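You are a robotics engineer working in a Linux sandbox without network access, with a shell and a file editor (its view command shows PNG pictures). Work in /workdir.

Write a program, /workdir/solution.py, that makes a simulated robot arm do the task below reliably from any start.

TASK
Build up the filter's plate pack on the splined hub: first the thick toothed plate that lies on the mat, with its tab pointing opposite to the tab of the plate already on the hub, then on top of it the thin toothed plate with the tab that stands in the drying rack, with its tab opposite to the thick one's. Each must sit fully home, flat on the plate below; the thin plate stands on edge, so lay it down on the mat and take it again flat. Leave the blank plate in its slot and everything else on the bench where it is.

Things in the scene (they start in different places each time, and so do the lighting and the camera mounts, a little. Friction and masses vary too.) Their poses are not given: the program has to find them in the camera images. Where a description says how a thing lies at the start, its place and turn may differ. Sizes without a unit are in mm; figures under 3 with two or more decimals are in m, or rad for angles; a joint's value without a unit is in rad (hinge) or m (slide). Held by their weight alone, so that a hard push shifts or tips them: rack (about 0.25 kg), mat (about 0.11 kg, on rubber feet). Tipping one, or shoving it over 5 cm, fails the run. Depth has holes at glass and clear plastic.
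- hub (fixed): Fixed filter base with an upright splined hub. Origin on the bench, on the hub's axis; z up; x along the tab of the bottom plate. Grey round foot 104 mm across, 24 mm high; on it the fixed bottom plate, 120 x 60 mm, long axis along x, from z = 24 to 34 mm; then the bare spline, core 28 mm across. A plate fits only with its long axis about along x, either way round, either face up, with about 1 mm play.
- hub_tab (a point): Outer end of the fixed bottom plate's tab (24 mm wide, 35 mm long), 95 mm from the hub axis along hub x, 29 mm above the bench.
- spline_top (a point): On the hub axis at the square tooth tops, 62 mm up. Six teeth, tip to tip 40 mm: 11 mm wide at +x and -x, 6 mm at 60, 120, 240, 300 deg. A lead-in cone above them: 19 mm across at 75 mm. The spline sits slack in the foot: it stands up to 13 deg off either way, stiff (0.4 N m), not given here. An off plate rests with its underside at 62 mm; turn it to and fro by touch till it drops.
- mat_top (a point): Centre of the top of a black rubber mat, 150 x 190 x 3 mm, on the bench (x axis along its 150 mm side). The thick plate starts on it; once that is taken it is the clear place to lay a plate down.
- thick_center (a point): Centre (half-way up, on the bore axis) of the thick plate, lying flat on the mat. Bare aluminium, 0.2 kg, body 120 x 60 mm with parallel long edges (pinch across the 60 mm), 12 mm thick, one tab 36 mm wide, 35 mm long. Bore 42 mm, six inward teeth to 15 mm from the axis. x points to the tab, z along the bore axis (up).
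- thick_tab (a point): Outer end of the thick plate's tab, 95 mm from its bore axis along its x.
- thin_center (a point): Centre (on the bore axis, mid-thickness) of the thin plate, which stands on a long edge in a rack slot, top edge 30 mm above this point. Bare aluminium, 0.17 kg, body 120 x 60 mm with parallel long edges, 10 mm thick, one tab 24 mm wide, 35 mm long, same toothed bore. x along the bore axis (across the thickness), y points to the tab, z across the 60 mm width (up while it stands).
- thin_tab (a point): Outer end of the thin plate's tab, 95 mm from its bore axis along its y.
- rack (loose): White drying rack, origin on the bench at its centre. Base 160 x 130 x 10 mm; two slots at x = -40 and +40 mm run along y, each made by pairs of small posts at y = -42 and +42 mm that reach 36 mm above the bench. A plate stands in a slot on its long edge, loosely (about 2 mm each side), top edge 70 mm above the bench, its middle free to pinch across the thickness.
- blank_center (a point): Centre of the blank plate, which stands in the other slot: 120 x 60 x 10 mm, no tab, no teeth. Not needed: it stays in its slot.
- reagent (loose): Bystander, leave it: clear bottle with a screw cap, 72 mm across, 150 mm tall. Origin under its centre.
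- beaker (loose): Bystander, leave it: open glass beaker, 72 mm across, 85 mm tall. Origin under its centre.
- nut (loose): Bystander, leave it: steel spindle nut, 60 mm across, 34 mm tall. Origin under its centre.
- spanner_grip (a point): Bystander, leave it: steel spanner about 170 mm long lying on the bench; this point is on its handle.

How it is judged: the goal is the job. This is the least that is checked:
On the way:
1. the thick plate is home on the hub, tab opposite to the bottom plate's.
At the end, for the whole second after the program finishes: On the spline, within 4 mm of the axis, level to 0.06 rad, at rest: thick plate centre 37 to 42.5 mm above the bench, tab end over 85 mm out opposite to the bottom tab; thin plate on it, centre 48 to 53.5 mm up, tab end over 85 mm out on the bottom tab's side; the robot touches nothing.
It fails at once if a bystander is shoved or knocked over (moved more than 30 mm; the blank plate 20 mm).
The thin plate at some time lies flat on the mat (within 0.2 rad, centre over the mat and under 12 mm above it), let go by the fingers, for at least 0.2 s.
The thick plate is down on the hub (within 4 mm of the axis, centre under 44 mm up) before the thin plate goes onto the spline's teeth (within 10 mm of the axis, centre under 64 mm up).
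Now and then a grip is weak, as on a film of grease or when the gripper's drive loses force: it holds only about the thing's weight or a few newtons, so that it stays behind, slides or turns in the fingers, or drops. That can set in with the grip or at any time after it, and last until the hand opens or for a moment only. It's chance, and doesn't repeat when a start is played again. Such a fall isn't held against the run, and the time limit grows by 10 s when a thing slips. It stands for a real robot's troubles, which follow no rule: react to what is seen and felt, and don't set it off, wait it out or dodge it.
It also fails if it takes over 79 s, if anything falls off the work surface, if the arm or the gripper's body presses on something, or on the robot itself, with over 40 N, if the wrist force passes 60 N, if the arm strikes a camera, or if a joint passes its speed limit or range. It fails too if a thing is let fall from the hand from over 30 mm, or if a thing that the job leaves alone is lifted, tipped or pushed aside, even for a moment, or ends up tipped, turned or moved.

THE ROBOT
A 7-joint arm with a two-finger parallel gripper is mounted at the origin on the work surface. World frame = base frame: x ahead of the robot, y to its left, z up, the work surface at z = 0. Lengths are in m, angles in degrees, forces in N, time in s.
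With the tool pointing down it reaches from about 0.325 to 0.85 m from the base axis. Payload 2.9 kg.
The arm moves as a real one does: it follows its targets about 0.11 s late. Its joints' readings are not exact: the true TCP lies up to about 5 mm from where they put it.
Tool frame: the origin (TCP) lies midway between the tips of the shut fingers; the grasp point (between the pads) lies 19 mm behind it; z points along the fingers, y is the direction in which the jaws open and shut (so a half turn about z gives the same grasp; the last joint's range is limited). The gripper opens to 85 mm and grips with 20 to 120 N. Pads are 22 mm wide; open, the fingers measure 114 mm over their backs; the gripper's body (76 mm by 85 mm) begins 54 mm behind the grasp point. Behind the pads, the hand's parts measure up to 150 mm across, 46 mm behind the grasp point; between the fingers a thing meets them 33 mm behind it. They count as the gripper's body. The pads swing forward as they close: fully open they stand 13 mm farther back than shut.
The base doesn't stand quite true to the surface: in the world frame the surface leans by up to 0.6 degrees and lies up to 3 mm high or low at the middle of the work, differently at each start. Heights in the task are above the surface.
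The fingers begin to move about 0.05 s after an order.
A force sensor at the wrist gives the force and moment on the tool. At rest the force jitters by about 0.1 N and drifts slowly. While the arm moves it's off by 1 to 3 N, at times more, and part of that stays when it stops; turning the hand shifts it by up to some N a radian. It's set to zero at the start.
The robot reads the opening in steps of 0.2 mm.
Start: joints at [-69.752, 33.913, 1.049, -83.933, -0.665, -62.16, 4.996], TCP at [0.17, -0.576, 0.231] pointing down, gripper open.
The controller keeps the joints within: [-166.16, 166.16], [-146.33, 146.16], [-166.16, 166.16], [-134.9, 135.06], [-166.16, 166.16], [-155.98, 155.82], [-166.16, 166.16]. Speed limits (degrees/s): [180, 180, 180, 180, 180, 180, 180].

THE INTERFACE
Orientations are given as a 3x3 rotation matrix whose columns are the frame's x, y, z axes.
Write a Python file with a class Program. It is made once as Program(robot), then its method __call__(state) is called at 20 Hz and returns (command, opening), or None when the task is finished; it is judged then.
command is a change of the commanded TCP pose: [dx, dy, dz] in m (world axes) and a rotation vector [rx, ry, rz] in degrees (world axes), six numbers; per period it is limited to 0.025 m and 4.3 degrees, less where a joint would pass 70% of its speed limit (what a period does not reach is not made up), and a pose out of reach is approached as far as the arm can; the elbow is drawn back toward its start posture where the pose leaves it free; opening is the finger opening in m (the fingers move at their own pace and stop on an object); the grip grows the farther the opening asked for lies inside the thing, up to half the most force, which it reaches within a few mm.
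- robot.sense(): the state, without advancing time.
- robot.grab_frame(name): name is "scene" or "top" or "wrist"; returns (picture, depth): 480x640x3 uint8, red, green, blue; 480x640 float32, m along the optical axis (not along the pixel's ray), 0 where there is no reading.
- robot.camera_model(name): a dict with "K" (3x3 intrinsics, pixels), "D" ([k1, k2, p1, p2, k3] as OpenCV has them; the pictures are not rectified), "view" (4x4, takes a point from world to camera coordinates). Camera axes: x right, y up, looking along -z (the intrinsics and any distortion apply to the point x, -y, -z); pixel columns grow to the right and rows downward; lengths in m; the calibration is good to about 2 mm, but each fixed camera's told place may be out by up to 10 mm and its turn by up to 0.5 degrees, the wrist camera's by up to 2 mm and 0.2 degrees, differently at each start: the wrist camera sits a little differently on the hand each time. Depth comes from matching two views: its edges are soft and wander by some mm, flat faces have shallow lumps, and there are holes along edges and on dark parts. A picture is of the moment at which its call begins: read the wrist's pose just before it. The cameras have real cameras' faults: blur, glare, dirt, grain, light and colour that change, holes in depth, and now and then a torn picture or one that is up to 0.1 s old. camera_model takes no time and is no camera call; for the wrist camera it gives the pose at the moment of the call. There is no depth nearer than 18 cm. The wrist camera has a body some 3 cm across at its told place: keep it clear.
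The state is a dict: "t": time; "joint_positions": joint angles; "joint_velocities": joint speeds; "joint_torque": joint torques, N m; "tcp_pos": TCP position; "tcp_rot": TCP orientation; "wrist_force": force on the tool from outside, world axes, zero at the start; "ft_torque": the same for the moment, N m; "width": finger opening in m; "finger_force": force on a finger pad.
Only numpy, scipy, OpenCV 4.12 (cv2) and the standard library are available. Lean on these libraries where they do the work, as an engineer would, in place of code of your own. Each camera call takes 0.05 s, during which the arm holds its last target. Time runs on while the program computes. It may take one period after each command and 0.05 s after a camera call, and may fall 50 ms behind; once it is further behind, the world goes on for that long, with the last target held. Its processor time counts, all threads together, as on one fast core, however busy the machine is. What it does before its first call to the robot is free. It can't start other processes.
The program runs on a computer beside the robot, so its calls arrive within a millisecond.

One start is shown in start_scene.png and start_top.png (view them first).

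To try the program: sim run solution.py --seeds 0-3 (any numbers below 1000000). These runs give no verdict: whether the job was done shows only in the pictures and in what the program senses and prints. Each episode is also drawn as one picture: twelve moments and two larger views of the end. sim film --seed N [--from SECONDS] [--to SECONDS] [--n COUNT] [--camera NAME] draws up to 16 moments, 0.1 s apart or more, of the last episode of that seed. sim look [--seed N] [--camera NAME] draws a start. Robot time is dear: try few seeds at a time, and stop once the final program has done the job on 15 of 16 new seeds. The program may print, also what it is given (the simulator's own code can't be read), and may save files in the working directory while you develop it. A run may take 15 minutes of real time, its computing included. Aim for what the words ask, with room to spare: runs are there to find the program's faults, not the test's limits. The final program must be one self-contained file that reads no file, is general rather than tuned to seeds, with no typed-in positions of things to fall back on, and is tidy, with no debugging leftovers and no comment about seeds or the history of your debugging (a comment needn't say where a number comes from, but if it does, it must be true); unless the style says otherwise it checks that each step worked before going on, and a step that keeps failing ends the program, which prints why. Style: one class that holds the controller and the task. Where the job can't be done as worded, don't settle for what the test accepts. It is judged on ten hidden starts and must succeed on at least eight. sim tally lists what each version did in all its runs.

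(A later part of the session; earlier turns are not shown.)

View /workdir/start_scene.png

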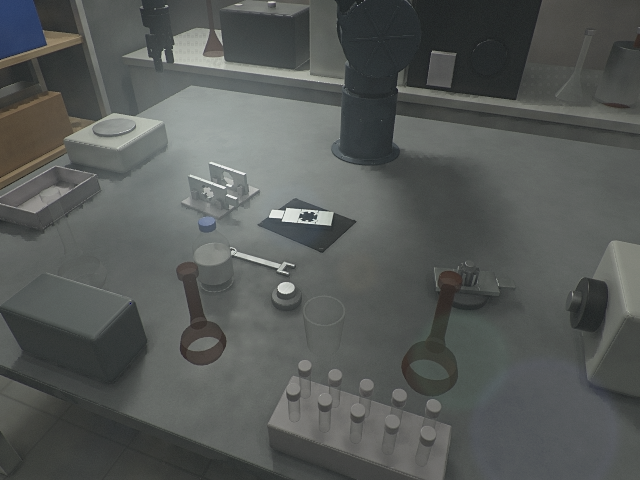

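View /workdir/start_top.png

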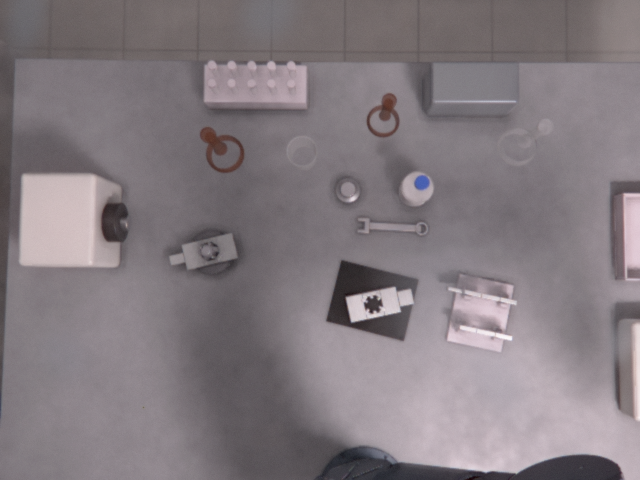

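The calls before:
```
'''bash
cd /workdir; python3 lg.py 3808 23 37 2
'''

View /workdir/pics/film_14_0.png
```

```text
23.00 pinch/settle/wait [428.7 321.3  88.6] [-0.7 -1.5  0.0] yaw -83.5 -83.5 F [ 0.2 -0.1  0.7] M [ 0 -1  1] w 32 32.1 ff 0
23.10 pinch/settle [428.3 321.0  88.5] [-0.3 -1.1  0.1] yaw -83.5 -83.5 F [-0.0 -0.1  0.5] M [1 0 0] w 32 32.1 ff 0
23.20 pinch/move [428.1 320.6  88.6] [-0.1 -0.7 -0.7] yaw -83.5 -83.5 F [-0.2  0.1  0.4] M [1 0 0] w 32 32.1 ff 0
23.30 pinch/move [427.8 319.9  88.5] [ 0.2  0.0 -5.4] yaw -83.5 -83.6 F [-0.1 -0.1  0.8] M [0 2 1] w 32 32.1 ff 0
23.40 pinch/move [428.0 320.0  86.0] [ -0.0  -0.0 -10.8] yaw -83.5 -83.6 F [ 0.1 -0.0  0.9] M [0 1 0] w 32 32.1 ff 0
23.50 pinch/move [427.9 320.0  79.4] [  0.2  -0.0 -13.3] yaw -83.5 -83.6 F [-0.1  0.6  0.6] M [0 1 1] w 32 32.1 ff 0
23.60 pinch/move [427.2 319.6  69.8] [  0.8   0.5 -12.2] yaw -83.5 -83.6 F [ 0.5 -0.1  0.4] M [ 0 -1  1] w 32 32.1 ff 0
23.70 pinch/move [426.7 319.2  60.0] [ 1.4  0.9 -8.5] yaw -83.5 -83.6 F [-0.6  0.0  0.3] M [ 0 -1  0] w 32 32.1 ff 0
23.80 pinch/move [426.4 318.9  52.1] [ 1.7  1.1 -2.5] yaw -83.5 -83.6 F [ 0.4  0.2 -0.1] M [0 0 0] w 32 32.1 ff 0
23.90 pinch/settle/wait [426.2 318.8  47.7] [1.8 1.3 1.9] yaw -83.5 -83.6 F [ 0.2  0.1 -0.3] M [ 0 -1  0] w 32 32.1 ff 0
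24.00 pinch/settle/wait [426.3 318.7  47.5] [1.8 1.4 2.2] yaw -83.5 -83.6 F [-0.1 -0.0  0.2] M [0 0 0] w 32 32.1 ff 0
24.10 pinch/settle [426.0 318.4  47.6] [2.0 1.7 2.0] yaw -83.5 -83.6 F [0.1 0.0 0.1] M [ 0 -1  0] w 32 32.1 ff 0
24.20 pinch/settle [425.9 318.3  47.8] [2.1 1.7 1.8] yaw -83.5 -83.6 F [0.4 0.0 0.5] M [ 1 -2  0] w 32 32.1 ff 0
24.30 pinch/settle [425.6 318.0  47.8] [2.4 2.1 1.8] yaw -83.5 -83.6 F [ 0.3 -0.2  0.2] M [0 0 0] w 32 32.1 ff 0
24.40 pinch/settle [427.2 319.3  48.6] [0.9 0.8 1.0] yaw -83.5 -83.6 F [-0.1 -0.1  0.1] M [-3  1  1] w 32 32.1 ff 0
24.50 pinch/settle [430.2 322.0  50.1] [-2.2 -1.9 -0.5] yaw -83.5 -83.5 F [ 0.0 -0.0  0.4] M [ 1 -2  1] w 32 32.1 ff 0
24.60 pinch/settle [431.5 323.1  50.8] [-3.4 -3.0 -1.2] yaw -83.5 -83.5 F [0.2 0.3 0.6] M [ 2 -2  0] w 32 32.1 ff 0
24.70 pinch/settle [431.2 322.8  50.9] [-3.1 -2.7 -1.3] yaw -83.5 -83.5 F [0.0 0.4 0.2] M [ 3 -1  0] w 32 32.1 ff 0
24.80 pinch/settle [429.4 321.3  51.1] [-1.4 -1.2 -1.4] yaw -83.5 -83.6 F [-0.4  0.0  0.4] M [-1  1  0] w 32 32.1 ff 0
24.90 pinch/settle [428.6 320.6  51.2] [-0.6 -0.6 -1.6] yaw -83.5 -83.5 F [-0.1 -0.1  0.2] M [-1  0  0] w 32 32.1 ff 0
25.00 pinch/settle [428.4 320.5  51.3] [-0.3 -0.4 -1.7] yaw -83.5 -83.5 F [-0.0 -0.1  0.3] M [-1  1  1] w 32 32.1 ff 0
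25.10 pinch/close_on [428.2 320.3  51.4] [-0.2 -0.2 -1.8] yaw -83.5 -83.5 F [-0.0 -0.0  0.3] M [ 0  2 -1] w 24 32.1 ff 0
25.20 pinch/close_on [427.6 319.8  50.5] [ 0.4  0.3 -0.9] yaw -83.5 -83.5 F [ 0.1 -0.1  0.4] M [0 1 1] w 16 24.2 ff 0
25.30 pinch/close_on [426.9 319.2  49.4] [1.1 0.9 0.2] yaw -83.5 -83.5 F [ 0.1 -0.1  0.4] M [1 1 1] w 8 16.3 ff 0
25.40 pinch/close_on [426.8 319.0  49.0] [1.3 1.1 0.6] yaw -83.5 -83.5 F [ 0.2  0.2 -0.6] M [2 0 0] w 0 9.0 ff 47
25.50 pinch/close_on/wait [426.7 318.9  49.0] [1.3 1.2 0.6] yaw -83.5 -83.5 F [0.6 1.5 5.8] M [31 -9  0] w 0 8.8 ff 61
25.60 pinch/close_on/wait [426.7 318.9  49.0] [1.3 1.2 0.6] yaw -83.5 -83.5 F [1.2 1.8 6.2] M [ 40 -24   0] w 0 8.8 ff 61
25.70 pinch/close_on/wait [426.6 318.8  49.0] [1.5 1.3 0.6] yaw -83.5 -83.5 F [1.2 1.8 7.3] M [ 41 -26   2] w 0 8.8 ff 61
25.80 pinch/move [426.5 318.7  49.0] [1.5 1.4 3.1] yaw -83.5 -83.5 F [1.3 2.1 8.2] M [ 45 -30   1] w 0 8.8 ff 61
25.90 pinch/move [426.3 318.4  49.0] [1.8 1.7 9.6] yaw -83.5 -83.5 F [1.4 2.0 6.5] M [ 40 -28   2] w 0 8.8 ff 61
26.00 pinch/move [423.8 316.0  49.1] [ 4.2  3.9 18.2] yaw -83.5 -83.5 F [2.4 1.7 1.5] M [ 54 -53   8] w 0 8.8 ff 61
26.10 pinch/move [419.3 312.4  52.7] [ 8.7  7.5 23.7] yaw -83.5 -83.6 F [-0.3 -0.9 -2.8] M [-1 -5  0] w 0 8.8 ff 60
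26.20 pinch/move [421.2 313.8  64.4] [ 6.8  6.1 19.8] yaw -83.5 -83.6 F [-0.4 -0.6 -2.8] M [ 1  1 -2] w 0 8.8 ff 60
26.30 pinch/move [424.2 316.4  77.2] [ 3.8  3.4 11.7] yaw -83.5 -83.6 F [ 0.3  0.2 -1.7] M [ 4 -2  0] w 0 8.8 ff 60
26.40 pinch/move [425.9 317.8  86.0] [2.1 2.1 3.6] yaw -83.5 -83.6 F [ 0.3 -0.5 -0.9] M [ 3 -1  0] w 0 8.8 ff 60
26.50 lay_down/travel/move [426.1 317.9  89.1] [1.9 2.0 5.4] yaw -83.5 -83.5 F [ 0.0  0.0 -1.0] M [ 3  0 -1] w 0 8.8 ff 60
26.60 lay_down/travel/move [424.6 317.2  89.2] [ 3.4  2.7 16.5] yaw -83.5 -83.6 F [-0.3 -0.0 -2.6] M [ 2  2 -1] w 0 8.8 ff 60
26.70 lay_down/travel/move [423.5 316.3  95.4] [ 4.5  3.4 22.4] yaw -83.6 -83.6 F [-0.4  0.1 -3.0] M [1 3 0] w 0 8.8 ff 60
26.80 lay_down/travel/move [424.7 317.2 108.6] [ 5.0 -2.8 16.4] yaw -83.6 -83.6 F [-0.5 -0.1 -1.5] M [ 2 -2 -1] w 0 8.8 ff 60
26.90 lay_down/travel/move [426.4 317.5 121.6] [  6.8 -14.9   4.0] yaw -83.9 -83.5 F [ 0.1  0.3 -0.9] M [ 3 -3  1] w 0 8.8 ff 60
27.00 lay_down/travel/move [429.3 314.9 127.7] [  9.3 -29.8  -2.1] yaw -84.2 -83.1 F [-1.4  1.9 -0.8] M [23  9  2] w 0 8.8 ff 60
27.10 lay_down/travel/move [435.2 299.3 127.9] [ 10.2 -36.6  -2.4] yaw -84.6 -83.3 F [ 1.7  1.3 -1.1] M [14 -8  0] w 0 8.8 ff 60
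27.20 lay_down/travel/move [437.0 274.1 125.0] [ 16.4 -37.5   0.5] yaw -85.0 -84.0 F [-1.5 -0.6 -2.0] M [-1  7  0] w 0 8.8 ff 60
27.30 lay_down/travel/move [444.6 250.0 124.9] [ 17.6 -42.6   0.7] yaw -85.5 -84.4 F [ 0.5  0.4 -2.7] M [10 -1  1] w 0 8.8 ff 60
27.40 lay_down/travel/move [453.4 222.8 125.3] [ 18.3 -46.5   0.3] yaw -86.1 -84.9 F [-0.1  0.4 -1.3] M [ 9 -2 -1] w 0 8.8 ff 60
27.50 lay_down/travel/move [462.6 192.8 125.5] [ 18.9 -48.8   0.0] yaw -86.7 -85.5 F [ 0.2  1.0 -0.6] M [ 5  1 -1] w 0 8.8 ff 60
27.60 lay_down/travel/move [472.3 161.2 125.6] [ 19.0 -49.6  -0.1] yaw -87.2 -86.1 F [-0.1  0.5 -1.3] M [ 5 -1  2] w 0 8.8 ff 60
27.70 lay_down/travel/move [481.9 128.8 125.7] [ 19.0 -48.8  -0.1] yaw -87.8 -86.7 F [ 0.5  0.3 -2.0] M [ 5 -7 -1] w 0 8.8 ff 60
27.80 lay_down/travel/move [489.5  96.1 125.7] [ 20.6 -46.1  -0.2] yaw -88.3 -87.4 F [ 0.9  0.7 -1.8] M [ 3 -5  0] w 0 8.8 ff 60
27.90 lay_down/travel/move [499.6  65.1 127.5] [ 18.8 -42.5  -1.9] yaw -88.8 -88.1 F [ 0.8 -1.2 -2.1] M [1 1 0] w 0 8.8 ff 60
28.00 lay_down/travel/move [511.1  36.2 129.5] [ 14.6 -37.4  -4.0] yaw -89.2 -88.9 F [ 1.2 -0.0 -1.2] M [ 1 -8  0] w 0 8.8 ff 60
28.10 lay_down/travel/move [517.7   9.0 129.5] [ 13.9 -29.7  -4.0] yaw -89.6 -89.7 F [ 0.8 -0.6 -1.4] M [-3 -1  1] w 0 8.8 ff 60
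28.20 lay_down/travel/move [523.8 -14.9 129.5] [ 12.0 -19.9  -3.9] yaw -89.8 -90.2 F [-0.3 -0.9 -1.8] M [-7  0  0] w 0 8.8 ff 60
28.30 lay_down/travel/move [528.9 -32.1 129.2] [  9.3 -10.6  -8.7] yaw -90.0 -90.5 F [ 0.0 -0.2 -1.5] M [-3 -1  1] w 0 8.8 ff 60
28.40 lay_down/travel/move [533.5 -43.6 127.8] [  5.2  -0.4 -18.9] yaw -90.0 -90.6 F [ 0.8 -1.4  0.1] M [-10 -10   0] w 0 8.8 ff 60
28.50 lay_down/travel/move [532.1 -46.6 118.5] [  6.6   2.6 -22.7] yaw -90.0 -90.4 F [-2.0 -0.9 -0.9] M [-2 16  0] w 0 8.8 ff 60
28.60 lay_down/travel/move [537.7 -45.7 104.6] [  1.0   1.7 -18.1] yaw -90.0 -90.1 F [ 1.5 -0.1 -2.2] M [  5 -14   1] w 0 8.8 ff 60
28.70 lay_down/travel/move [539.1 -45.1  91.0] [-0.5  1.1 -6.0] yaw -90.0 -90.0 F [ 1.3  0.1 -1.7] M [  6 -10   1] w 0 8.8 ff 60
28.80 lay_down/move [535.5 -45.5  82.7] [3.1 1.5 0.6] yaw -90.0 -90.0 F [-0.2 -0.2 -3.0] M [4 2 0] w 0 8.8 ff 60
28.90 lay_down/move [535.8 -45.8  82.0] [ 2.9  1.8 -2.9] yaw -90.0 -89.9 F [ 0.4 -0.3 -1.3] M [  3 -11   0] w 0 8.8 ff 60
29.00 lay_down/move [534.1 -45.8  81.2] [ 4.6  1.8 -8.0] yaw -90.0 -89.8 F [-0.6 -0.2 -0.6] M [3 2 0] w 0 8.8 ff 60
29.10 lay_down/move [536.1 -45.3  77.2] [  2.5   1.3 -10.8] yaw -90.0 -89.7 F [ 0.7  0.2 -0.6] M [  2 -20   0] w 0 8.8 ff 60
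29.20 lay_down/move [536.8 -44.9  69.6] [ 1.8  0.9 -9.9] yaw -90.0 -89.7 F [ 0.0 -0.9 -1.2] M [  5 -32   0] w 0 8.8 ff 60
29.30 lay_down/move [536.6 -44.8  60.8] [ 2.0  0.8 -6.7] yaw -90.0 -89.6 F [-0.4 -0.4 -0.8] M [  4 -50   0] w 0 8.8 ff 60
29.40 lay_down/move [536.0 -44.8  51.9] [ 2.7  0.8 -1.5] yaw -90.0 -89.6 F [-0.1 -0.3 -1.4] M [  3 -65  -1] w 0 8.8 ff 60
29.50 lay_down/move [534.7 -44.8  43.9] [4.0 0.8 5.6] yaw -90.0 -89.7 F [ 0.1  0.7 -2.0] M [  2 -76  -1] w 0 8.8 ff 60
29.60 lay_down/settle/wait [533.0 -44.6  38.1] [ 5.7  0.6 11.4] yaw -90.0 -89.7 F [ 0.1  0.1 -3.7] M [  2 -86   0] w 0 8.8 ff 60
29.70 lay_down/settle/wait [532.4 -44.9  39.2] [ 6.3  0.9 10.4] yaw -90.0 -89.8 F [-0.2  0.2 -3.1] M [  6 -77  -3] w 0 8.8 ff 60
29.80 lay_down/settle [533.0 -45.8  42.0] [5.6 1.8 7.6] yaw -90.0 -89.8 F [-0.1 -0.0 -1.8] M [  1 -78   0] w 0 8.8 ff 60
29.90 lay_down/settle [534.0 -45.0  44.7] [4.7 1.0 4.8] yaw -90.0 -89.9 F [-0.3  0.2 -3.2] M [  5 -77  -1] w 0 8.8 ff 60
30.00 lay_down/settle [539.0 -44.6  50.9] [-0.3  0.6 -1.4] yaw -90.0 -90.0 F [ 0.1  0.1 -2.3] M [  6 -78  -1] w 0 8.8 ff 60
30.10 lay_down/settle [542.8 -44.5  55.4] [-4.1  0.5 -5.8] yaw -90.0 -90.1 F [ 0.2 -0.3 -0.7] M [  2 -76  -1] w 0 8.8 ff 60
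30.20 lay_down/settle [542.9 -44.3  55.3] [-4.3  0.3 -5.8] yaw -90.0 -90.1 F [ 0.2 -0.1 -1.9] M [  4 -79   0] w 0 8.8 ff 60
30.30 lay_down/settle [543.1 -44.2  55.1] [-4.5  0.2 -5.6] yaw -90.0 -90.1 F [ 0.4  0.0 -1.9] M [  4 -79  -1] w 0 8.8 ff 60
30.40 lay_down/settle [543.2 -44.5  55.0] [-4.5  0.5 -5.5] yaw -90.0 -90.1 F [ 1.1 -0.1 -1.6] M [  2 -83   0] w 0 8.8 ff 60
30.50 lay_down/settle [538.9 -44.4  52.1] [-0.3  0.4 -2.5] yaw -90.0 -90.0 F [ 0.5 -0.0 -1.5] M [  3 -79   1] w 0 8.8 ff 60
30.60 lay_down/settle [533.3 -43.7  47.1] [ 5.4 -0.3  2.5] yaw -90.0 -89.9 F [-0.2 -0.1 -2.1] M [  4 -78  -1] w 0 8.8 ff 60
30.70 lay_down/settle [533.0 -43.3  43.4] [ 5.7 -0.7  6.1] yaw -90.0 -89.9 F [-0.3  0.2 -2.5] M [  4 -82  -1] w 0 8.8 ff 60
30.80 put_on_mat/lay_down/travel/move [534.8 -43.7  43.4] [ 3.9 -0.3  7.4] yaw -90.0 -90.0 F [ 0.5 -0.1 -1.2] M [  1 -80  -1] w 0 8.8 ff 60
30.90 put_on_mat/lay_down/travel/move [534.5 -43.6  42.7] [ 4.1 -0.4 16.8] yaw -90.0 -90.0 F [-0.2 -0.2 -1.9] M [  1 -78   0] w 0 8.8 ff 60
31.00 put_on_mat/lay_down/travel/move [535.2 -43.3  43.9] [ 3.4 -0.7 27.4] yaw -90.0 -90.0 F [-0.7  0.0 -3.0] M [  4 -80  -2] w 0 8.8 ff 60
31.10 put_on_mat/lay_down/travel/move [539.0 -43.8  53.5] [-0.3 -0.2 27.3] yaw -90.0 -90.0 F [ 0.7 -0.2 -2.5] M [  4 -90  -1] w 0 8.8 ff 60
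31.20 put_on_mat/lay_down/travel/move [540.6 -45.1  69.0] [-2.0  1.1 14.3] yaw -90.0 -89.9 F [ 2.7 -0.5 -2.2] M [  -1 -106    3] w 0 8.8 ff 60
31.30 put_on_mat/lay_down/travel/move [537.6 -44.0  77.4] [1.0 0.0 6.2] yaw -90.0 -89.9 F [ 0.6  1.8 -1.5] M [ 15 -70  -8] w 0 8.8 ff 60
31.40 put_on_mat/lay_down/travel/move [538.0 -47.1  78.0] [0.6 3.1 6.0] yaw -90.0 -90.2 F [ 0.4 -1.1 -2.1] M [ -5 -69   5] w 0 8.8 ff 60
31.50 put_on_mat/lay_down/travel/move [538.2 -47.0  80.0] [0.5 3.0 4.4] yaw -90.0 -90.2 F [-0.3  0.2 -1.6] M [  2 -51  -1] w 0 8.8 ff 60
31.60 put_on_mat/lay_down/travel/move [539.1 -46.3  82.7] [-0.4  2.3  2.0] yaw -90.0 -90.1 F [ 0.1 -0.4 -1.3] M [  3 -38  -2] w 0 8.8 ff 60
31.70 put_on_mat/lay_down/travel/move [539.3 -46.0  85.1] [-0.7  2.0 -0.2] yaw -90.0 -90.1 F [-0.0  0.1 -1.3] M [  4 -22  -1] w 0 8.8 ff 60
31.80 put_on_mat/lay_down/travel/move [538.8 -45.6  86.5] [-0.1  1.6 -1.5] yaw -90.0 -90.1 F [ 0.0 -0.1 -1.5] M [ 2 -7  0] w 0 8.8 ff 60
31.90 put_on_mat/lay_down/move [537.7 -45.4  87.2] [ 1.0  1.4 -3.8] yaw -90.0 -90.1 F [-0.5 -0.1 -1.8] M [2 1 1] w 0 8.8 ff 60
32.00 put_on_mat/lay_down/move [538.3 -45.3  86.8] [ 0.4  1.3 -7.7] yaw -90.0 -90.1 F [ 1.1  0.7 -2.3] M [  9 -15   1] w 0 8.8 ff 60
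32.10 put_on_mat/lay_down/move [538.2 -44.8  86.6] [  0.5   0.8 -13.5] yaw -90.0 -90.3 F [-0.7 -0.2 -0.6] M [ 0 -2 -1] w 0 8.8 ff 60
32.20 put_on_mat/lay_down/move [539.1 -42.7  82.0] [ -0.4  -1.3 -15.6] yaw -90.0 -90.0 F [-0.1  0.1 -1.4] M [  5 -17   0] w 0 8.8 ff 60
32.30 put_on_mat/lay_down/move [540.3 -41.8  74.6] [ -1.6  -2.2 -14.8] yaw -90.0 -89.9 F [ 0.9 -0.0 -1.8] M [  6 -32   0] w 0 8.8 ff 60
32.40 put_on_mat/lay_down/move [540.2 -41.8  66.0] [ -1.5  -2.2 -11.9] yaw -90.0 -89.9 F [ 0.3  0.3 -1.4] M [  3 -47   1] w 0 8.8 ff 60
32.50 put_on_mat/lay_down/move [539.8 -41.8  57.4] [-1.1 -2.2 -6.9] yaw -90.0 -89.9 F [ 0.8  0.8 -1.4] M [  2 -63   0] w 0 8.8 ff 60
32.60 put_on_mat/lay_down/move [538.6 -41.8  49.5] [ 0.0 -2.2 -0.0] yaw -90.0 -89.9 F [ 0.5 -0.7 -1.9] M [  3 -75   0] w 0 8.8 ff 60
32.70 put_on_mat/lay_down/settle/wait [537.0 -41.6  43.7] [ 1.6 -2.4  5.8] yaw -90.0 -90.0 F [ 0.8  0.2 -2.8] M [  3 -85  -1] w 0 8.8 ff 60
32.80 put_on_mat/lay_down/settle/wait [536.8 -42.0  44.3] [ 1.9 -2.0  5.3] yaw -90.0 -90.0 F [-0.4  0.1 -2.4] M [  4 -78  -2] w 0 8.8 ff 60
32.90 put_on_mat/lay_down/settle [538.0 -43.1  46.5] [ 0.7 -0.9  3.1] yaw -90.0 -89.9 F [ 0.3 -0.3 -1.3] M [  1 -77   1] w 0 8.8 ff 60
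33.00 put_on_mat/lay_down/settle [537.7 -43.2  47.0] [ 1.0 -0.8  2.5] yaw -90.0 -90.0 F [-0.6  0.1 -2.0] M [  5 -76  -2] w 0 8.8 ff 60
33.10 put_on_mat/lay_down/touch_down/rest_force [539.2 -44.2  48.9] [-0.5  0.2  0.6] yaw -90.0 -90.0 F [ 0.3  0.1 -1.3] M [  2 -78   0] w 0 8.8 ff 60
33.20 put_on_mat/lay_down/touch_down [539.4 -44.7  49.3] [-0.8  0.7 -0.5] yaw -90.0 -90.1 F [ 0.2 -0.1 -1.8] M [  2 -78   0] w 0 8.8 ff 60
33.30 put_on_mat/lay_down/touch_down [539.5 -44.7  49.3] [-0.8  0.7 -1.9] yaw -90.0 -90.1 F [ 0.2  0.1 -1.9] M [  3 -79   0] w 0 8.8 ff 60
33.40 put_on_mat/lay_down/touch_down [539.7 -44.7  49.2] [-1.0  0.7 -3.2] yaw -90.0 -90.0 F [ 0.2  0.1 -1.8] M [  3 -78  -1] w 0 8.8 ff 60
33.50 put_on_mat/lay_down/touch_down [539.8 -44.9  49.2] [-1.2  0.9 -4.5] yaw -90.0 -90.0 F [ 0.1  0.2 -1.5] M [  4 -76   0] w 0 8.8 ff 60
33.60 put_on_mat/lay_down/touch_down [539.1 -45.0  47.7] [-0.5  1.0 -4.5] yaw -90.0 -90.0 F [ 0.4 -0.2 -1.8] M [  2 -77   1] w 0 8.8 ff 60
33.70 put_on_mat/lay_down/touch_down [537.9 -44.9  45.3] [ 0.8  0.9 -3.5] yaw -90.0 -90.0 F [ 0.2  0.1 -1.7] M [  2 -79  -1] w 0 8.8 ff 60
33.80 put_on_mat/lay_down/touch_down [537.0 -45.0  43.5] [ 1.7  1.0 -3.1] yaw -90.0 -90.0 F [ 0.4 -0.2 -1.7] M [  4 -79  -1] w 0 8.8 ff 60
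33.90 put_on_mat/lay_down/touch_down [538.0 -44.9  41.3] [ 0.7  0.9 -2.3] yaw -90.0 -90.0 F [ 0.6 -0.4 -1.6] M [  2 -82  -1] w 0 8.8 ff 60
34.00 put_on_mat/lay_down/touch_down [538.5 -44.8  39.6] [ 0.2  0.8 -2.0] yaw -90.0 -90.0 F [ 0.2 -0.3 -1.6] M [  3 -78  -1] w 0 8.8 ff 60
34.10 put_on_mat/lay_down/touch_down [538.8 -44.8  38.0] [-0.1  0.8 -1.8] yaw -90.0 -90.0 F [ 0.1 -0.1 -1.6] M [  3 -78   0] w 0 8.8 ff 60
34.20 put_on_mat/lay_down/touch_down [539.0 -44.7  36.5] [-0.3  0.7 -1.6] yaw -90.0 -90.0 F [ 0.1 -0.1 -2.0] M [  3 -77   1] w 0 8.8 ff 60
34.30 put_on_mat/lay_down [539.0 -44.8  36.0] [-0.6  0.8  0.2] yaw -90.0 -90.0 F [1.8 1.1 7.6] M [ 29  17 -16] w 11 8.8 ff 61
34.40 put_on_mat/lay_down [539.1 -44.8  35.3] [-1.1  0.8  1.2] yaw -90.0 -90.0 F [ 0.5 -0.1  0.9] M [  0 -59  -1] w 13 10.8 ff 0
34.50 put_on_mat/lay_down [539.2 -44.9  34.9] [-1.8  0.9  1.9] yaw -90.0 -90.1 F [ 0.2 -0.1 -0.1] M [  1 -60   0] w 15 12.9 ff 0
34.60 put_on_mat/lay_down [540.0 -44.8  34.4] [-1.8  0.8  4.0] yaw -90.0 -90.1 F [ 0.7 -0.1  0.4] M [  0 -65   1] w 16 14.9 ff 0
34.70 put_on_mat/lay_down [540.0 -44.9  34.4] [0.6 0.9 6.9] yaw -90.0 -90.1 F [ 0.0  0.1 -0.1] M [  1 -60  -1] w 18 16.5 ff 0
34.80 put_on_mat/lay_down [540.2 -44.3  34.2] [ 2.7  0.3 10.0] yaw -90.0 -90.1 F [ 0.5 -0.6  0.0] M [-10 -62   7] w 18 17.4 ff 0
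34.90 put_on_mat/lay_down [539.3 -43.8  35.9] [ 6.0 -0.2 11.1] yaw -90.0 -90.0 F [-0.8  0.3 -0.8] M [  0 -59   0] w 20 18.5 ff 0
35.00 put_on_mat/lay_down [542.0 -44.0  40.2] [ 6.1 -0.0  6.8] yaw -90.0 -90.0 F [ 0.1 -0.2 -0.8] M [  3 -61  -1] w 21 19.4 ff 0
35.10 put_on_mat/lay_down [546.1 -44.4  44.0] [4.8 0.4 0.1] yaw -90.0 -90.0 F [ 0.5 -0.3 -0.1] M [  1 -60  -1] w 22 20.6 ff 0
35.20 put_on_mat/lay_down [551.2 -44.7  46.4] [ 2.3  0.7 -5.5] yaw -90.0 -90.1 F [-0.1  0.2 -0.5] M [  1 -63   0] w 23 21.7 ff 0
35.30 put_on_mat/lay_down [556.7 -45.1  47.9] [ -1.0   1.1 -10.4] yaw -90.0 -90.1 F [-0.0 -0.1  1.2] M [  3 -59  -3] w 24 22.8 ff 0
35.40 put_on_mat/lay_down [558.6 -45.0  43.3] [-1.0  1.0 -9.5] yaw -90.0 -90.1 F [1.8 0.0 0.5] M [  4 -79  -1] w 25 24.0 ff 1
35.50 put_on_mat/lay_down [558.3 -44.6  36.8] [ 0.8  0.6 -6.9] yaw -90.0 -90.0 F [ 1.0 -0.1  0.4] M [  4 -75  -1] w 26 25.1 ff 1
35.60 put_on_mat/lay_down [558.7 -44.5  31.1] [ 1.6  0.5 -5.3] yaw -90.0 -90.0 F [ 0.8  0.1 -0.4] M [  2 -74  -1] w 27 26.2 ff 1
35.70 put_on_mat/lay_down [559.8 -44.6  26.9] [ 6.7  0.6 -2.8] yaw -90.0 -90.0 F [ 0.2  0.2 -0.6] M [  6 -70  -2] w 28 27.3 ff 0
35.80 put_on_mat/lay_down [562.0 -44.7  24.0] [16.2  0.7  0.4] yaw -90.0 -90.0 F [-0.9 -0.0 -1.5] M [  0 -59   0] w 28 28.0 ff 0
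35.90 put_on_mat/lay_down/wait [571.8 -45.0  24.9] [12.2  1.0 -0.8] yaw -90.0 -90.0 F [-0.0 -0.3  0.9] M [  0 -49   0] w 28 28.0 ff 0
36.00 put_on_mat/lay_down/wait [582.5 -44.9  23.5] [1.6 0.9 0.6] yaw -90.0 -90.0 F [ 1.5 -0.2  1.0] M [  0 -58   0] w 28 28.0 ff 0
36.10 put_on_mat/lay_down/move [583.2 -44.4  20.7] [0.9 0.4 8.5] yaw -90.0 -90.1 F [ 0.2 -0.1 -0.4] M [  0 -56   0] w 28 28.0 ff 0
36.20 put_on_mat/lay_down/move [582.9 -44.7  22.4] [ 1.2  0.7 18.4] yaw -90.0 -90.1 F [ 0.4 -0.2  0.7] M [  1 -54  -1] w 28 28.0 ff 0
36.30 put_on_mat/lay_down/move [580.6 -45.1  26.1] [ 3.4  1.1 27.7] yaw -90.0 -90.0 F [-0.8 -0.2 -2.3] M [  1 -59  -1] w 28 28.0 ff 0
36.40 put_on_mat/lay_down/move [584.3 -46.5  41.4] [-0.2  2.5 21.3] yaw -90.0 -90.0 F [ 0.1  0.9 -0.5] M [  1 -53   0] w 28 28.0 ff 0
36.50 locate/let_go [587.8 -46.8  58.0] [-3.7  2.8  6.2] yaw -90.0 -90.0 F [ 0.5 -0.5  1.0] M [  0 -49   0] w 33 28.0 ff 0
36.60 locate/let_go [588.7 -45.9  66.4] [-4.6  1.9 -2.3] yaw -90.0 -90.0 F [0.4 0.3 1.5] M [  4 -47  -1] w 42 32.5 ff 0
36.70 locate/let_go/wait [586.3 -45.5  65.4] [-2.2  1.5 -1.2] yaw -90.0 -90.0 F [-0.3 -0.1 -0.3] M [  0 -52   1] w 42 41.8 ff 0
36.80 locate/move [585.8 -45.4  65.7] [-0.9  1.4 -0.3] yaw -90.0 -90.0 F [0.1 0.0 0.5] M [  1 -50  -1] w 42 42.0 ff 0
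36.90 locate/move [585.3 -45.6  65.6] [5.3 1.6 7.8] yaw -90.0 -90.1 F [ 0.6 -0.4 -0.1] M [ -1 -57   1] w 42 42.0 ff 0
37.00 locate/move [583.7 -43.1  68.9] [15.7 -0.9 17.1] yaw -90.0 -90.0 F [-0.6 -0.3 -1.0] M [  0 -51   0] w 42 42.0 ff 0
```

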